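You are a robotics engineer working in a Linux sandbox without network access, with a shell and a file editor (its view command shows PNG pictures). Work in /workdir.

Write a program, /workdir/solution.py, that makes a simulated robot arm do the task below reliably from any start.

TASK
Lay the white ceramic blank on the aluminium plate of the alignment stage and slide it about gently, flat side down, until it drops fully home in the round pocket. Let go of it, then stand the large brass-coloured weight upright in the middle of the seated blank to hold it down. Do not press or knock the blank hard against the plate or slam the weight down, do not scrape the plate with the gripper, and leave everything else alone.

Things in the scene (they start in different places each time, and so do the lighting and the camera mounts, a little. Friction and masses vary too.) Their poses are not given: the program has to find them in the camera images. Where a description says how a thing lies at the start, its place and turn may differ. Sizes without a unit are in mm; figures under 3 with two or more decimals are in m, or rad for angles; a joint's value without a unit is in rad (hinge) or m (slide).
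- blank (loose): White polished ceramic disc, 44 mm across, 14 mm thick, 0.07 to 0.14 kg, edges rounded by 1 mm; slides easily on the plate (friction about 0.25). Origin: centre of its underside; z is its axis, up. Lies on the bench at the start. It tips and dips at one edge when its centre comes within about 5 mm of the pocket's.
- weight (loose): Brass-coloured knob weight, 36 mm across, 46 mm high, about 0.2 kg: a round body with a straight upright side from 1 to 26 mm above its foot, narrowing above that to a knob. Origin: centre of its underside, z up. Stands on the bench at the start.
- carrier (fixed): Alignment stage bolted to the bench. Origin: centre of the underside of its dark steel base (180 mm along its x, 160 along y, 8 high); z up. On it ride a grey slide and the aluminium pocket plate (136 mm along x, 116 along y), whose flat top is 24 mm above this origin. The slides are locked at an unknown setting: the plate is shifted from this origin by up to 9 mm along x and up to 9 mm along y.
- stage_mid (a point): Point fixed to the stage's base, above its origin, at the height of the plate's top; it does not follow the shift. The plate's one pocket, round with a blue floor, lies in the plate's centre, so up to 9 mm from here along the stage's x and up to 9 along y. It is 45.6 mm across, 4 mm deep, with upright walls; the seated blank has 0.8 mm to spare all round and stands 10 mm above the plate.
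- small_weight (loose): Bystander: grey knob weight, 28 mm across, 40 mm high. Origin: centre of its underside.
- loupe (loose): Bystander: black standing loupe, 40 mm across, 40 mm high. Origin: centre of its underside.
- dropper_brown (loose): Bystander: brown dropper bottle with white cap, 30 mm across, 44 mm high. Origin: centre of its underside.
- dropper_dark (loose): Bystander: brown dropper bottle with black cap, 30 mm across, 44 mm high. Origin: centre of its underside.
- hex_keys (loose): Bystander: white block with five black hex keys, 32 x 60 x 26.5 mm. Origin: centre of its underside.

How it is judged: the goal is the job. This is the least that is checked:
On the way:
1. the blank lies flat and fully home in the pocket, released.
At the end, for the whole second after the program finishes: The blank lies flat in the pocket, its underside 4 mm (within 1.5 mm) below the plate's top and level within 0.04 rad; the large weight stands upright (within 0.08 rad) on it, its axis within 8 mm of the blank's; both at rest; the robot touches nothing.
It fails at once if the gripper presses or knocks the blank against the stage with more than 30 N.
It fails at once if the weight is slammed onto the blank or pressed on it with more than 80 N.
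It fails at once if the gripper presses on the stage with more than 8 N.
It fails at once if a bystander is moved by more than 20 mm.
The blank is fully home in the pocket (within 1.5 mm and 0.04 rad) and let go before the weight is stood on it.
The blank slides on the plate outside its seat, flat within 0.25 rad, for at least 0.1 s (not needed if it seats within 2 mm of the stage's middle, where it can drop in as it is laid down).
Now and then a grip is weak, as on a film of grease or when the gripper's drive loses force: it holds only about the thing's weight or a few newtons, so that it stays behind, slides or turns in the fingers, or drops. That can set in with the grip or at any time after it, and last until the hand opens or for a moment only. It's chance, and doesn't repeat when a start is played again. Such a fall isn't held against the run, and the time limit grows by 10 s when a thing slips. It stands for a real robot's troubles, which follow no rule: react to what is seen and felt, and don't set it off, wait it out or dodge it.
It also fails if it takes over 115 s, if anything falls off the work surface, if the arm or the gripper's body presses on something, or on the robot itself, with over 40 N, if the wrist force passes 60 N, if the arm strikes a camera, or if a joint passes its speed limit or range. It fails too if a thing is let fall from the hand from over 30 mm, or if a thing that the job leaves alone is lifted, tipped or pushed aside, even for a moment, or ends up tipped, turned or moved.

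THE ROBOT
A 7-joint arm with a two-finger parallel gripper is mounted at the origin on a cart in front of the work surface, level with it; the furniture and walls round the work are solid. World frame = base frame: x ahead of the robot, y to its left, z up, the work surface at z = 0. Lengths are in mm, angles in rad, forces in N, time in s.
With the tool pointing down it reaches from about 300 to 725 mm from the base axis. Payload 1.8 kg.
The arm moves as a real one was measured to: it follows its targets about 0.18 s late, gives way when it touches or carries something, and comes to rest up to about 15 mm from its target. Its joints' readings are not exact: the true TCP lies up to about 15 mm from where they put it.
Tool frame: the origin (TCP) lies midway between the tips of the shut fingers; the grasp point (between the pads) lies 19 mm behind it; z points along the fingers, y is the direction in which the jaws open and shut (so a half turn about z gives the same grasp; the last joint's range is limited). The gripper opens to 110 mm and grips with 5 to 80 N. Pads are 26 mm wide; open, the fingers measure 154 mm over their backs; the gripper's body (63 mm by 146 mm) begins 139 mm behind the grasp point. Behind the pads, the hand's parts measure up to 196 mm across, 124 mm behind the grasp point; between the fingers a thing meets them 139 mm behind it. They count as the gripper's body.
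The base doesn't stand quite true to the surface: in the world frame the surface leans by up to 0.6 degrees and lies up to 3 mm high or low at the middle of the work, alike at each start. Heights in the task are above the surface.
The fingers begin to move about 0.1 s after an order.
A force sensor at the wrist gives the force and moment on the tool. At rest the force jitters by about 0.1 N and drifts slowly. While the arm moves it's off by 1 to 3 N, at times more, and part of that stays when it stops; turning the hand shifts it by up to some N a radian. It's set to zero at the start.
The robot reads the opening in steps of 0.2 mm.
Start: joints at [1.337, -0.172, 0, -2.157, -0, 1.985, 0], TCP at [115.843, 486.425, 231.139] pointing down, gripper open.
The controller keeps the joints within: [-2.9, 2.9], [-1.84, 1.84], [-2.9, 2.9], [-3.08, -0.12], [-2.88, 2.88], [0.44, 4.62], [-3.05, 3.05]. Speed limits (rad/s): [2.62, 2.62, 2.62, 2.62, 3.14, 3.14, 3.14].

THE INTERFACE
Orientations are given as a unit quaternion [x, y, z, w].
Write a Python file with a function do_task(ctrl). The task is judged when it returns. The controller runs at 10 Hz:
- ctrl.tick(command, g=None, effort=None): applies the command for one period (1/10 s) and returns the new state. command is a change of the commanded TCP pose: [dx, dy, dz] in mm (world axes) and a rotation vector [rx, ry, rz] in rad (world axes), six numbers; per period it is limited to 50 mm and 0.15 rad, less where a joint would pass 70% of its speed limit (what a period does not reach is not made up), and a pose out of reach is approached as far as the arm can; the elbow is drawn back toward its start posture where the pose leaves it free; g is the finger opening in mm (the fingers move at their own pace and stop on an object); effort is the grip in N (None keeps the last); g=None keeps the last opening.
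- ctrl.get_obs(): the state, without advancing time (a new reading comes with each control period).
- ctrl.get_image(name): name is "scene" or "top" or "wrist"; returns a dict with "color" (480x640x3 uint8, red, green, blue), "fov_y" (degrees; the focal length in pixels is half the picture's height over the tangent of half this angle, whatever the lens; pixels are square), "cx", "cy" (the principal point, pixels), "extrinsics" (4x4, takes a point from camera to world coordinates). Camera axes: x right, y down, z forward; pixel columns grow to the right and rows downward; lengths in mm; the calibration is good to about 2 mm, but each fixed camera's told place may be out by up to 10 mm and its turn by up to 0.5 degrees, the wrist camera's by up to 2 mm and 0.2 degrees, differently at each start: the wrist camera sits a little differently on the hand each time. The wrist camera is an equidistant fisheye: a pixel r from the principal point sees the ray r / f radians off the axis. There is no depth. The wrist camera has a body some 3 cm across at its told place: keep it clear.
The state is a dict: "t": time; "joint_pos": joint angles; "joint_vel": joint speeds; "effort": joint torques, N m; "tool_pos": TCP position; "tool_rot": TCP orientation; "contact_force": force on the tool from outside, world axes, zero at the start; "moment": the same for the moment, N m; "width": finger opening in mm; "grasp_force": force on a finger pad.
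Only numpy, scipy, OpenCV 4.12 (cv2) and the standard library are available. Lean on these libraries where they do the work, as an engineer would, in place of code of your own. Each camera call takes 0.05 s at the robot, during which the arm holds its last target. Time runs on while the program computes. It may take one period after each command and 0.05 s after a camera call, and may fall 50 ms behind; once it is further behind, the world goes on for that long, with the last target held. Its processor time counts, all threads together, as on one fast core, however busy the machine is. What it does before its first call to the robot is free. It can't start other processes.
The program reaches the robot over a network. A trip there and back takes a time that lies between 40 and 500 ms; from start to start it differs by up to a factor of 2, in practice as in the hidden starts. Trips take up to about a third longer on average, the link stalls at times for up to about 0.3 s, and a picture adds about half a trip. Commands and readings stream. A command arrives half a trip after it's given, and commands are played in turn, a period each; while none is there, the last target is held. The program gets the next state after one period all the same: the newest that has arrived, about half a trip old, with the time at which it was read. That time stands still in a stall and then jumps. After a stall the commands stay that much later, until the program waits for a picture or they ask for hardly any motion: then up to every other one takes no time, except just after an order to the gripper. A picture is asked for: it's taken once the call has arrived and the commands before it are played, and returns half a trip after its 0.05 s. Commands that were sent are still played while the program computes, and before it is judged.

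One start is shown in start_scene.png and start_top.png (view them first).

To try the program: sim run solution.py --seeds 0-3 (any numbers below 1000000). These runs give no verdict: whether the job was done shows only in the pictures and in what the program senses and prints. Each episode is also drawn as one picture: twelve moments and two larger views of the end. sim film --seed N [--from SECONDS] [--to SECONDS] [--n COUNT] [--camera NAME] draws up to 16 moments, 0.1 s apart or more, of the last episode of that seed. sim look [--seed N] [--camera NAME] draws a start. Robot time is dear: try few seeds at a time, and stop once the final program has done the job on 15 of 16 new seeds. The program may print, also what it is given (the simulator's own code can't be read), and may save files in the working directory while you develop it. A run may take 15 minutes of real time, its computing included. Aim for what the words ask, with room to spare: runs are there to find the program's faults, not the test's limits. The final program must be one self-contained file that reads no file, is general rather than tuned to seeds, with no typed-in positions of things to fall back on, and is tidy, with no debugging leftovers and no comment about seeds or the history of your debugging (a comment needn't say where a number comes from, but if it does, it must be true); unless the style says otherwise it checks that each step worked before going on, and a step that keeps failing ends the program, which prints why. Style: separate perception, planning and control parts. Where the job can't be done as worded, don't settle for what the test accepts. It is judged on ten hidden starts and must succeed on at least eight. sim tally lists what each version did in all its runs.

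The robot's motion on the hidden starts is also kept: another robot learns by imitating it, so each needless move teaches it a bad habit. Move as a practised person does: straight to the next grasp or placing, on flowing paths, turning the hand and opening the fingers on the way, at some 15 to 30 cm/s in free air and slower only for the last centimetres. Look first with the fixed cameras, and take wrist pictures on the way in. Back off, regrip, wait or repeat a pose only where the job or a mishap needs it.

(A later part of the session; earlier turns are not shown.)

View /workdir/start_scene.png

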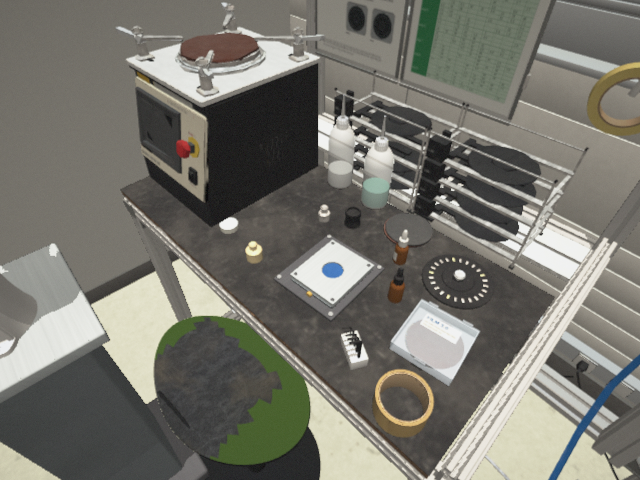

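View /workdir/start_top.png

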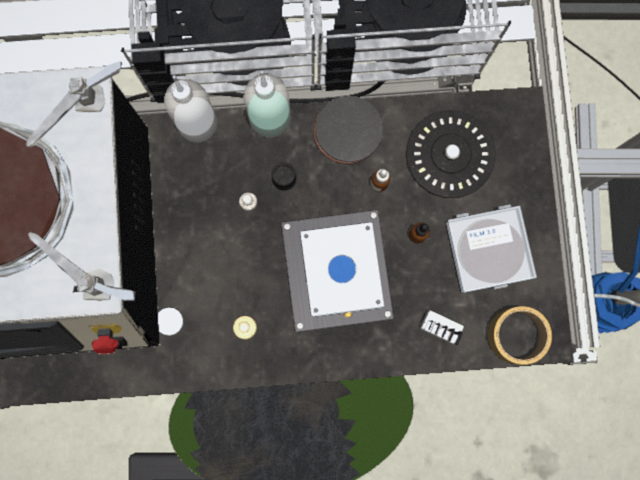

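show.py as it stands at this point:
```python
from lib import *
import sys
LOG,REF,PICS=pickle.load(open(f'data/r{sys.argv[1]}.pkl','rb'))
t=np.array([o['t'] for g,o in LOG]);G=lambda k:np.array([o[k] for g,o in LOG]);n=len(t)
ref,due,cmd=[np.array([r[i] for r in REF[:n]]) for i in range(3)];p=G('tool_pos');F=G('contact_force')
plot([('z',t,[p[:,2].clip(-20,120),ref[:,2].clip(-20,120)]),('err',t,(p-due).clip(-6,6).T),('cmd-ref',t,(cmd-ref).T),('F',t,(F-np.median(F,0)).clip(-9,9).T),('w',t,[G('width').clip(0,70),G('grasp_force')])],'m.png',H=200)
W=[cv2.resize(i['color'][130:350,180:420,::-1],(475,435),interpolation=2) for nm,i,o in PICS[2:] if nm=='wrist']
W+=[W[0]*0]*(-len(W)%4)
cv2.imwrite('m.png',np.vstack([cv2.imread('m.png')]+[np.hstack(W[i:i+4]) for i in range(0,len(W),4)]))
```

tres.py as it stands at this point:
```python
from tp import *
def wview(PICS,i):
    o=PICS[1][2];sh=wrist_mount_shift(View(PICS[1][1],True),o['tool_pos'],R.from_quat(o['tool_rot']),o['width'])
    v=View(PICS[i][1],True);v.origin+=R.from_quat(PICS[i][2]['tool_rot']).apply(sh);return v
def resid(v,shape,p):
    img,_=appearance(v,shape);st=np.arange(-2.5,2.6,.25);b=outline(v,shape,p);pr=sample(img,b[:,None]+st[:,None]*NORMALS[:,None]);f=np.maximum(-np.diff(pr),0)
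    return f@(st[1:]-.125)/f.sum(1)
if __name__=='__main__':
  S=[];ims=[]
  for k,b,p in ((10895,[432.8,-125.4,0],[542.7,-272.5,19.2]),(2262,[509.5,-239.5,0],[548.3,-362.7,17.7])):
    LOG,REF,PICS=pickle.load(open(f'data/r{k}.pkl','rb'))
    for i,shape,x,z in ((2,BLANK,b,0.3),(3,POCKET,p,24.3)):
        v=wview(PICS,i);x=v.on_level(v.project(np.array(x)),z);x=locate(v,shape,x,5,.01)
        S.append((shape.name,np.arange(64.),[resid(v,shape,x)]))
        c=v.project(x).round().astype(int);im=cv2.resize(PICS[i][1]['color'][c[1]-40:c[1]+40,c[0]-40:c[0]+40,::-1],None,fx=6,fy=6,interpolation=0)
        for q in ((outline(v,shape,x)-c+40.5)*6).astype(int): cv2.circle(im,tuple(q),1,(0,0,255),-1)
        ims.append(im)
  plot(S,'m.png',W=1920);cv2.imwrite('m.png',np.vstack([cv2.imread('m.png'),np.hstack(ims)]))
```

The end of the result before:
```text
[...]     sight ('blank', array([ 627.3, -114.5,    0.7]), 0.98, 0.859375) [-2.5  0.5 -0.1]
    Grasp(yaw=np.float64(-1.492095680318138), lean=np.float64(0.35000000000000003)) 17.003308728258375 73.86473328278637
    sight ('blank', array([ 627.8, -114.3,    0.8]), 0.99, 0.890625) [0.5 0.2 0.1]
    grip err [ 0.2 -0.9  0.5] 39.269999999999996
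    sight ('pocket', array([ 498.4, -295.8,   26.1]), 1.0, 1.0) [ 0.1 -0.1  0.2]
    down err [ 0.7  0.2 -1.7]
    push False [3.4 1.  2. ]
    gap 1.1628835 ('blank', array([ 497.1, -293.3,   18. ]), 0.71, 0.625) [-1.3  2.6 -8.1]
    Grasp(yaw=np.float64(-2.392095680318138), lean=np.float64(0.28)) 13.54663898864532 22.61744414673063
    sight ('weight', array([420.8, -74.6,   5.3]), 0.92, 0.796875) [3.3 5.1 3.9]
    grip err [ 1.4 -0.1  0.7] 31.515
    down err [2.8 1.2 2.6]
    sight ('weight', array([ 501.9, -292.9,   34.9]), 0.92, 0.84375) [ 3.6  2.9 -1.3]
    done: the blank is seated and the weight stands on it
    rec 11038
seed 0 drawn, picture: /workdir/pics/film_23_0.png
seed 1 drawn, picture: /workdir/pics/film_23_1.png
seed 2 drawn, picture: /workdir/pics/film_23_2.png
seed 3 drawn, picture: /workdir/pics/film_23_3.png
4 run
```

```bash
cd /workdir; python3 show.py 11038; cp m.png m2.png; python3 show.py 2262
```

View /workdir/m2.png

View /workdir/m.png

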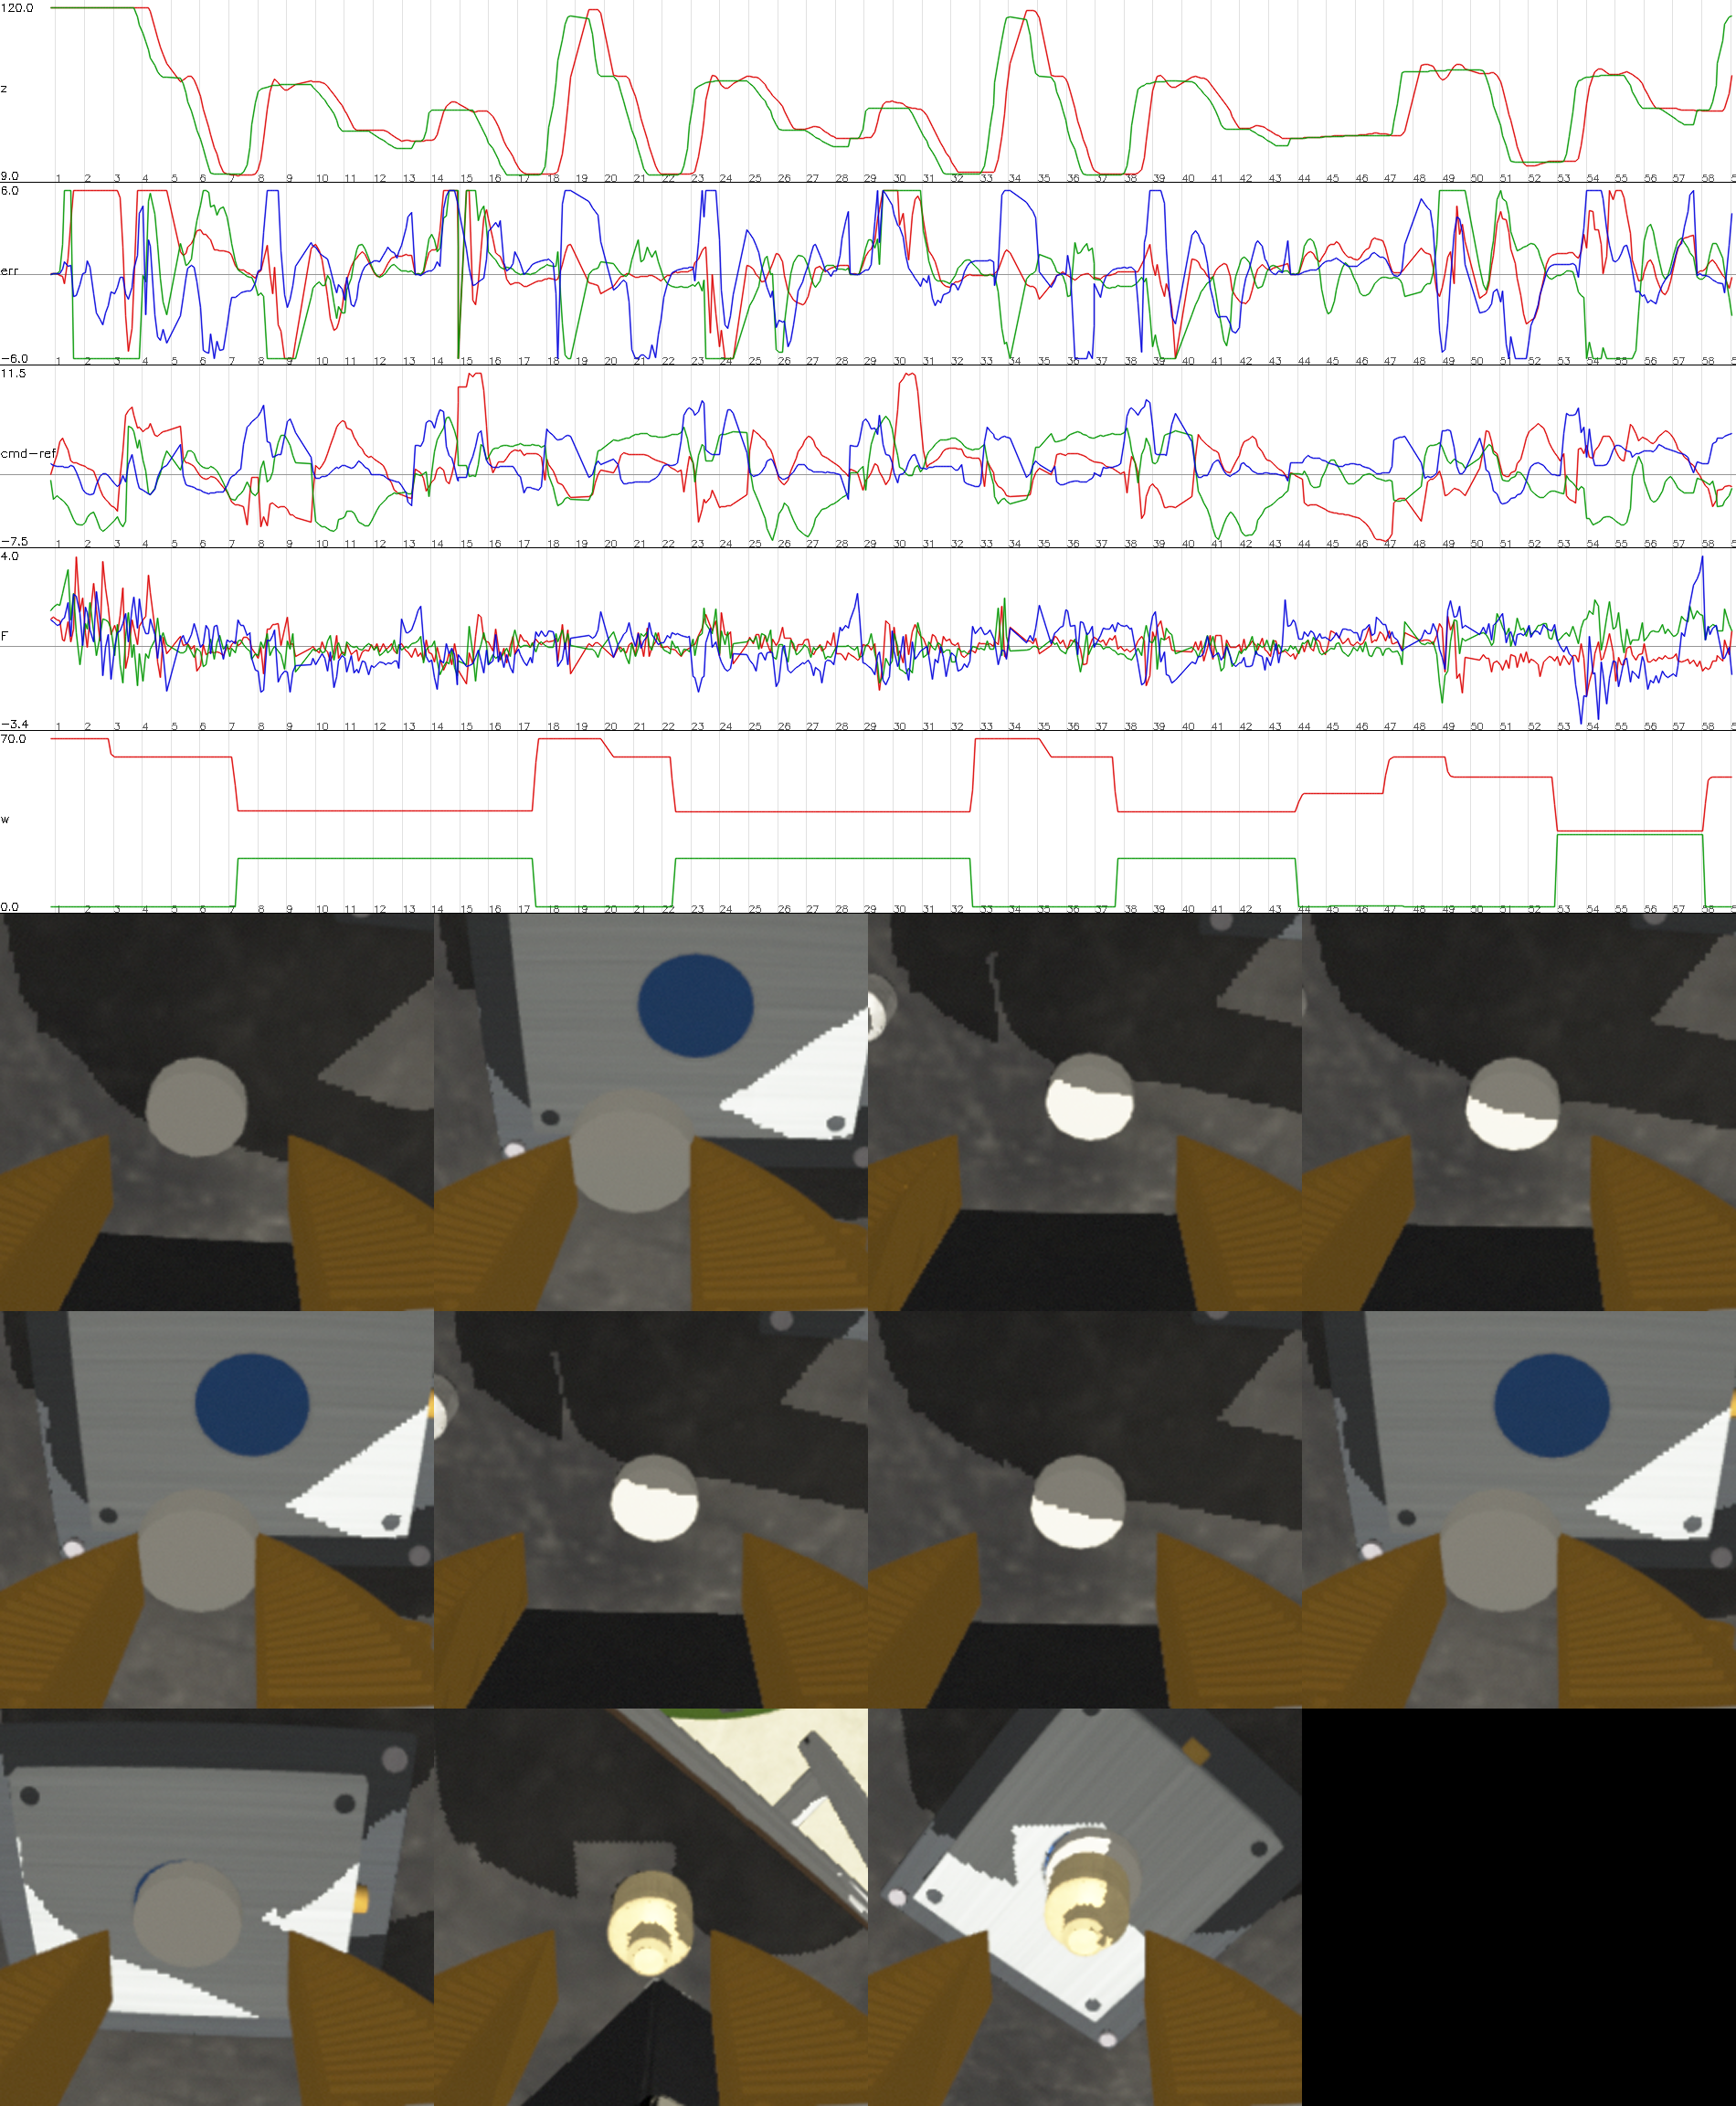

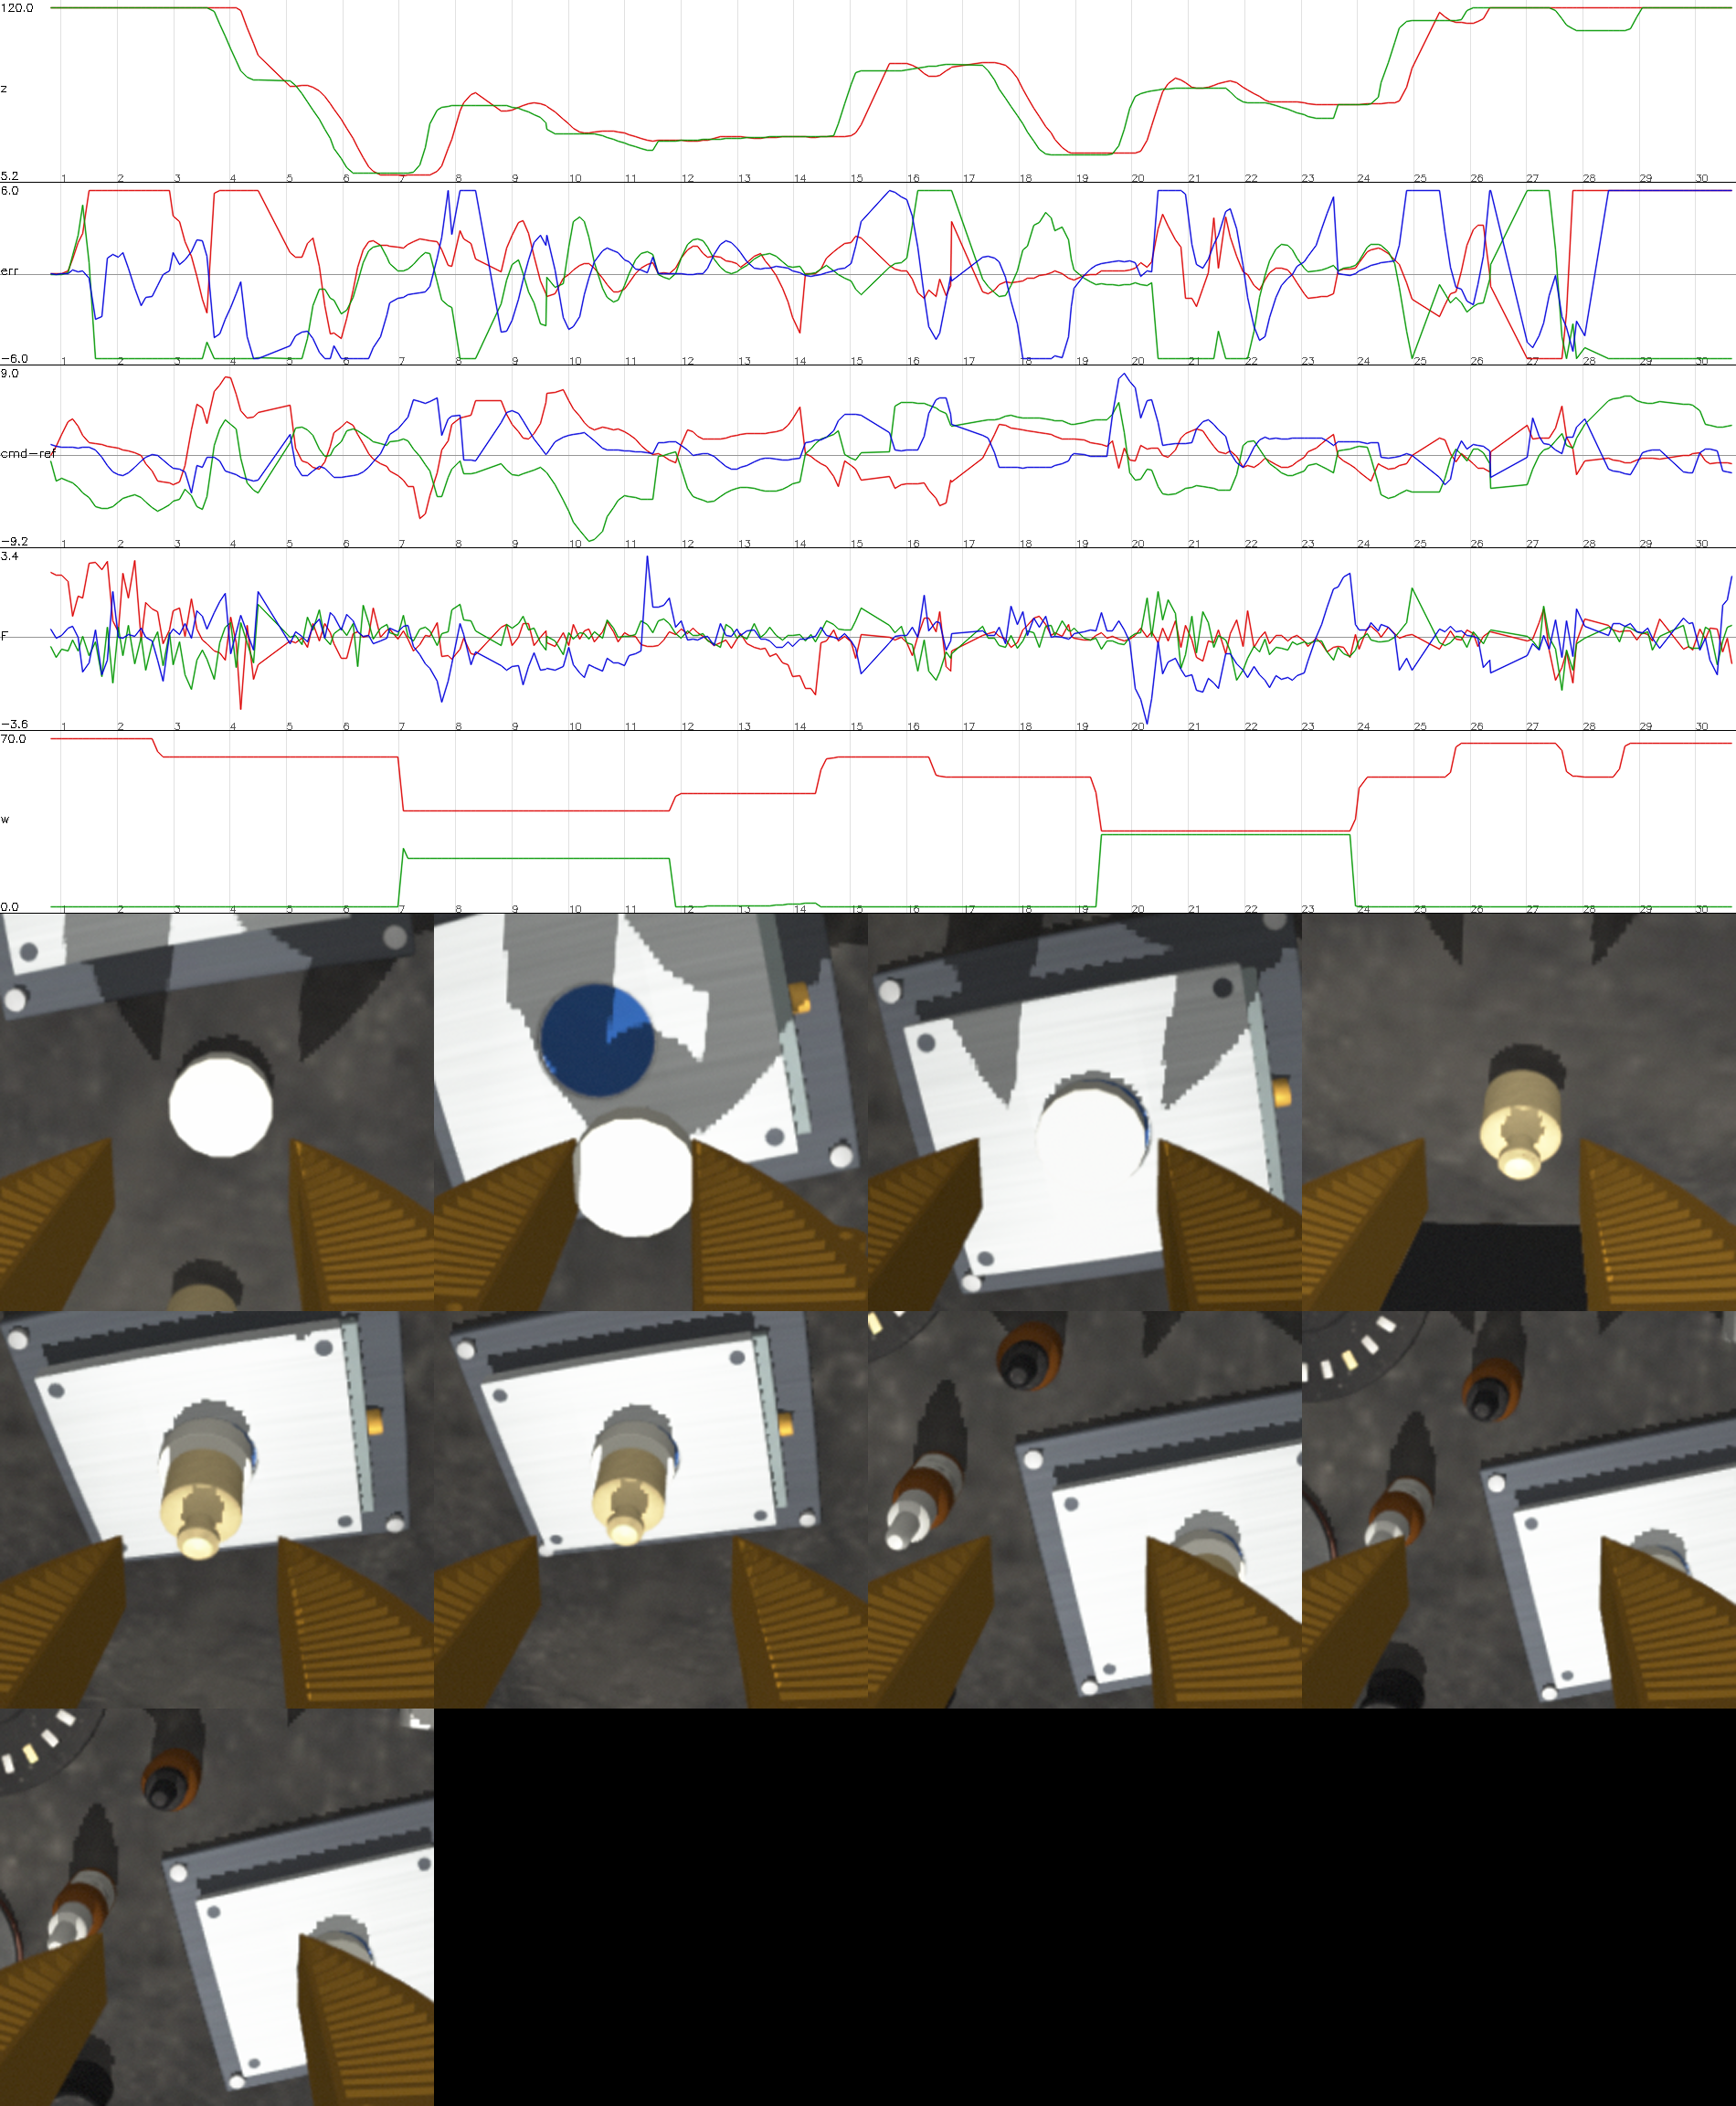

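```bash
cd /workdir; python3 -c "
from tres import *
LOG,REF,PICS=pickle.load(open('data/r2262.pkl','rb'))
for (g,o),r in list(zip(LOG,REF)):
    if 26.2<o['t']<29.3: print('%.2f'%o['t'],o['tool_pos'],o['tool_pos']-r[2],o['cmd'],o['joint_pos'],o['joint_vel'])
LOG,REF,PICS=pickle.load(open('data/r10895.pkl','rb'))
v=wview(PICS,2);x=np.array([434.2, -125.1,   -2.5]);c=v.project(x).round().astype(int);im=cv2.resize(PICS[2][1]['color'][c[1]-40:c[1]+40,c[0]-40:c[0]+40,::-1],None,fx=9,fy=9,interpolation=0)
for q in ((outline(v,BLANK,x)[0]-c+40.5)*9).astype(int): cv2.circle(im,tuple(q),2,(0,0,255),-1)
cv2.imwrite('m.png',im);print(outline(v,BLANK,x)[1])
"
```

View /workdir/m.png

```text
26.23 [ 551.85 -391.23  112.23] [  3.37  19.7  -33.25] [ 0.37 -9.84  3.25 -0.    0.    0.  ] [-0.83  1.06  0.13 -0.63  0.22  1.33  0.76] [ 0.    0.01  0.02  0.12 -0.04 -0.14  0.02]
26.34 [ 548.37 -389.67  121.54] [  0.26  25.21 -17.72] [-0.38 -3.95 -6.23  0.   -0.    0.01] [-0.83  1.07  0.14 -0.6   0.2   1.3   0.76] [-0.03  0.08  0.16  0.42 -0.16 -0.38  0.08]
26.37 [ 547.56 -389.58  124.29] [ -2.76  28.27 -11.21] [ 2.21 -2.98 -3.74  0.   -0.   -0.  ] [-0.83  1.07  0.14 -0.59  0.2   1.29  0.77] [-0.05  0.06  0.2   0.4  -0.2  -0.35  0.09]
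27.02 [ 536.52 -402.79  132.99] [-16.66  14.45  -4.6 ] [ 2.86  0.61  2.09 -0.    0.   -0.01] [-0.88  1.1   0.23 -0.52  0.12  1.25  0.78] [ 0.    0.03  0.03  0.02 -0.01  0.   -0.  ]
27.11 [ 537.   -402.42  132.64] [-14.54  11.19  -8.08] [-1.64  3.63  3.13 -0.   -0.02  0.02] [-0.88  1.1   0.23 -0.52  0.12  1.25  0.78] [ 0.    0.    0.01  0.02 -0.   -0.    0.  ]
27.23 [ 537.69 -402.56  133.51] [-13.56   4.83  -2.47] [-0.29  6.22 -4.75 -0.04 -0.   -0.  ] [-0.88  1.1   0.23 -0.51  0.12  1.25  0.78] [-0.    0.    0.02  0.03 -0.   -0.   -0.  ]
27.31 [ 537.69 -404.1   134.43] [-12.96  -4.82   3.72] [-0.59  8.11 -5.27 -0.07 -0.01 -0.  ] [-0.87  1.1   0.23 -0.51  0.12  1.25  0.78] [ 0.09  0.08 -0.38  0.24  0.28 -0.11  0.  ]
27.39 [ 535.14 -407.43  136.39] [-14.77 -17.72  11.36] [-0.75  9.58 -5.68 -0.08 -0.01 -0.  ] [-0.86  1.12  0.17 -0.47  0.17  1.23  0.78] [ 0.15  0.3  -0.73  0.68  0.65 -0.35  0.  ]
27.51 [ 531.77 -412.42  137.71] [-18.44 -33.23  19.02] [ 0.3  10.51 -6.33 -0.09 -0.    0.  ] [-0.85  1.17  0.11 -0.37  0.22  1.18  0.78] [ 0.14  0.46 -0.37  0.88  0.19 -0.26 -0.  ]
27.62 [ 537.34 -417.72  134.23] [-14.47 -48.66  21.55] [ 1.6  10.14 -6.01 -0.09 -0.   -0.02] [-0.82  1.21  0.07 -0.28  0.23  1.17  0.78] [ 0.31  0.29 -0.36  0.58  0.    0.02  0.07]
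27.71 [ 546.8  -417.38  131.9 ] [ -1.02 -54.66  21.92] [-3.99  6.33 -2.71 -0.08  0.01  0.  ] [-0.79  1.23  0.04 -0.24  0.23  1.18  0.79] [ 0.39  0.18 -0.36  0.39 -0.    0.15  0.14]
27.82 [ 566.8 -414.2  130.2] [ 20.6  -55.84  22.99] [-1.63  4.36 -2.76 -0.04 -0.    0.  ] [-0.74  1.25 -0.01 -0.21  0.23  1.21  0.81] [ 0.48  0.08 -0.43  0.21 -0.02  0.34  0.27]
27.89 [ 579.85 -412.63  129.52] [ 36.64 -57.31  22.36] [-2.98  3.04 -0.05  0.01 -0.01 -0.  ] [-0.71  1.25 -0.04 -0.2   0.22  1.23  0.83] [ 0.5   0.05 -0.42  0.14 -0.11  0.38  0.36]
28.02 [ 601.68 -411.05  128.46] [ 57.01 -57.45  20.5 ] [ 1.46  1.72  0.81  0.01 -0.01  0.  ] [-0.64  1.26 -0.09 -0.18  0.2   1.28  0.87] [ 0.46  0.03 -0.38  0.07 -0.24  0.28  0.25]
28.45 [ 616.52 -412.3   129.34] [ 71.56 -61.28  26.85] [ 0.29  2.58 -5.47  0.   -0.   -0.  ] [-0.59  1.26 -0.14 -0.17  0.17  1.31  0.91] [-0.06  0.   -0.    0.01  0.    0.    0.  ]
28.54 [ 614.69 -415.26  129.58] [ 69.86 -64.37  27.24] [-0.13  0.14 -0.15 -0.   -0.    0.  ] [-0.59  1.26 -0.14 -0.17  0.17  1.31  0.91] [-0.04 -0.    0.    0.01 -0.   -0.   -0.  ]
28.65 [ 613.88 -416.51  129.48] [ 69.19 -65.76  27.28] [-0.14  0.14 -0.15 -0.   -0.    0.  ] [-0.6   1.26 -0.14 -0.17  0.17  1.31  0.91] [-0.    0.01  0.   -0.    0.    0.01 -0.  ]
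28.75 [ 614.07 -416.58  127.91] [ 69.52 -65.98  25.87] [-0.14  0.15 -0.15 -0.   -0.   -0.  ] [-0.6   1.27 -0.14 -0.17  0.17  1.32  0.91] [-0.    0.03 -0.    0.   -0.    0.02 -0.  ]
28.85 [ 614.22 -416.7   125.7 ] [ 69.73 -66.12  22.64] [-0.06  0.02  1.01 -0.    0.   -0.  ] [-0.6   1.27 -0.14 -0.17  0.17  1.32  0.91] [-0.    0.03 -0.   -0.    0.    0.02  0.  ]
28.96 [ 614.28 -416.74  123.94] [ 69.45 -65.69  11.6 ] [ 0.34 -0.47  9.28 -0.    0.   -0.  ] [-0.6   1.27 -0.14 -0.17  0.17  1.32  0.91] [ 0.    0.02  0.    0.01  0.    0.01 -0.  ]
29.05 [ 614.34 -416.74  123.54] [ 69.32 -65.43  -3.78] [ 0.2  -0.26 14.99 -0.    0.   -0.  ] [-0.6   1.27 -0.14 -0.17  0.17  1.32  0.91] [-0.  0.  0.  0. -0.  0. -0.]
29.15 [ 614.49 -416.9   123.8 ] [ 69.43 -65.54 -17.42] [ 0.03 -0.05 13.9   0.   -0.   -0.  ] [-0.6   1.27 -0.14 -0.17  0.17  1.32  0.91] [ 0.    0.    0.    0.01 -0.    0.01 -0.  ]
29.23 [ 615.38 -417.42  124.71] [ 70.35 -66.09 -24.69] [-0.03  0.03  8.18  0.   -0.    0.  ] [-0.6   1.27 -0.14 -0.17  0.17  1.32  0.91] [ 0.   -0.03 -0.   -0.   -0.    0.04  0.  ]
[0.34 0.68 1.01 1.35 1.68 2.01 2.33 2.63 2.92 3.19 3.44 3.66 3.86 4.04 4.18 4.3  4.39 4.44 4.47 4.46 4.42 4.35 4.26 4.13 3.97 3.79 3.58 3.34 3.09 2.81 2.52
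 2.21 1.89 1.56 1.23 0.89 0.56 0.22 0.1  0.42 0.72 1.   1.26 1.51 1.72 1.91 2.07 2.2  2.3  2.36 2.39 2.39 2.35 2.27 2.16 2.02 1.85 1.65 1.43 1.18 0.9  0.61
 0.31 0.01]
```

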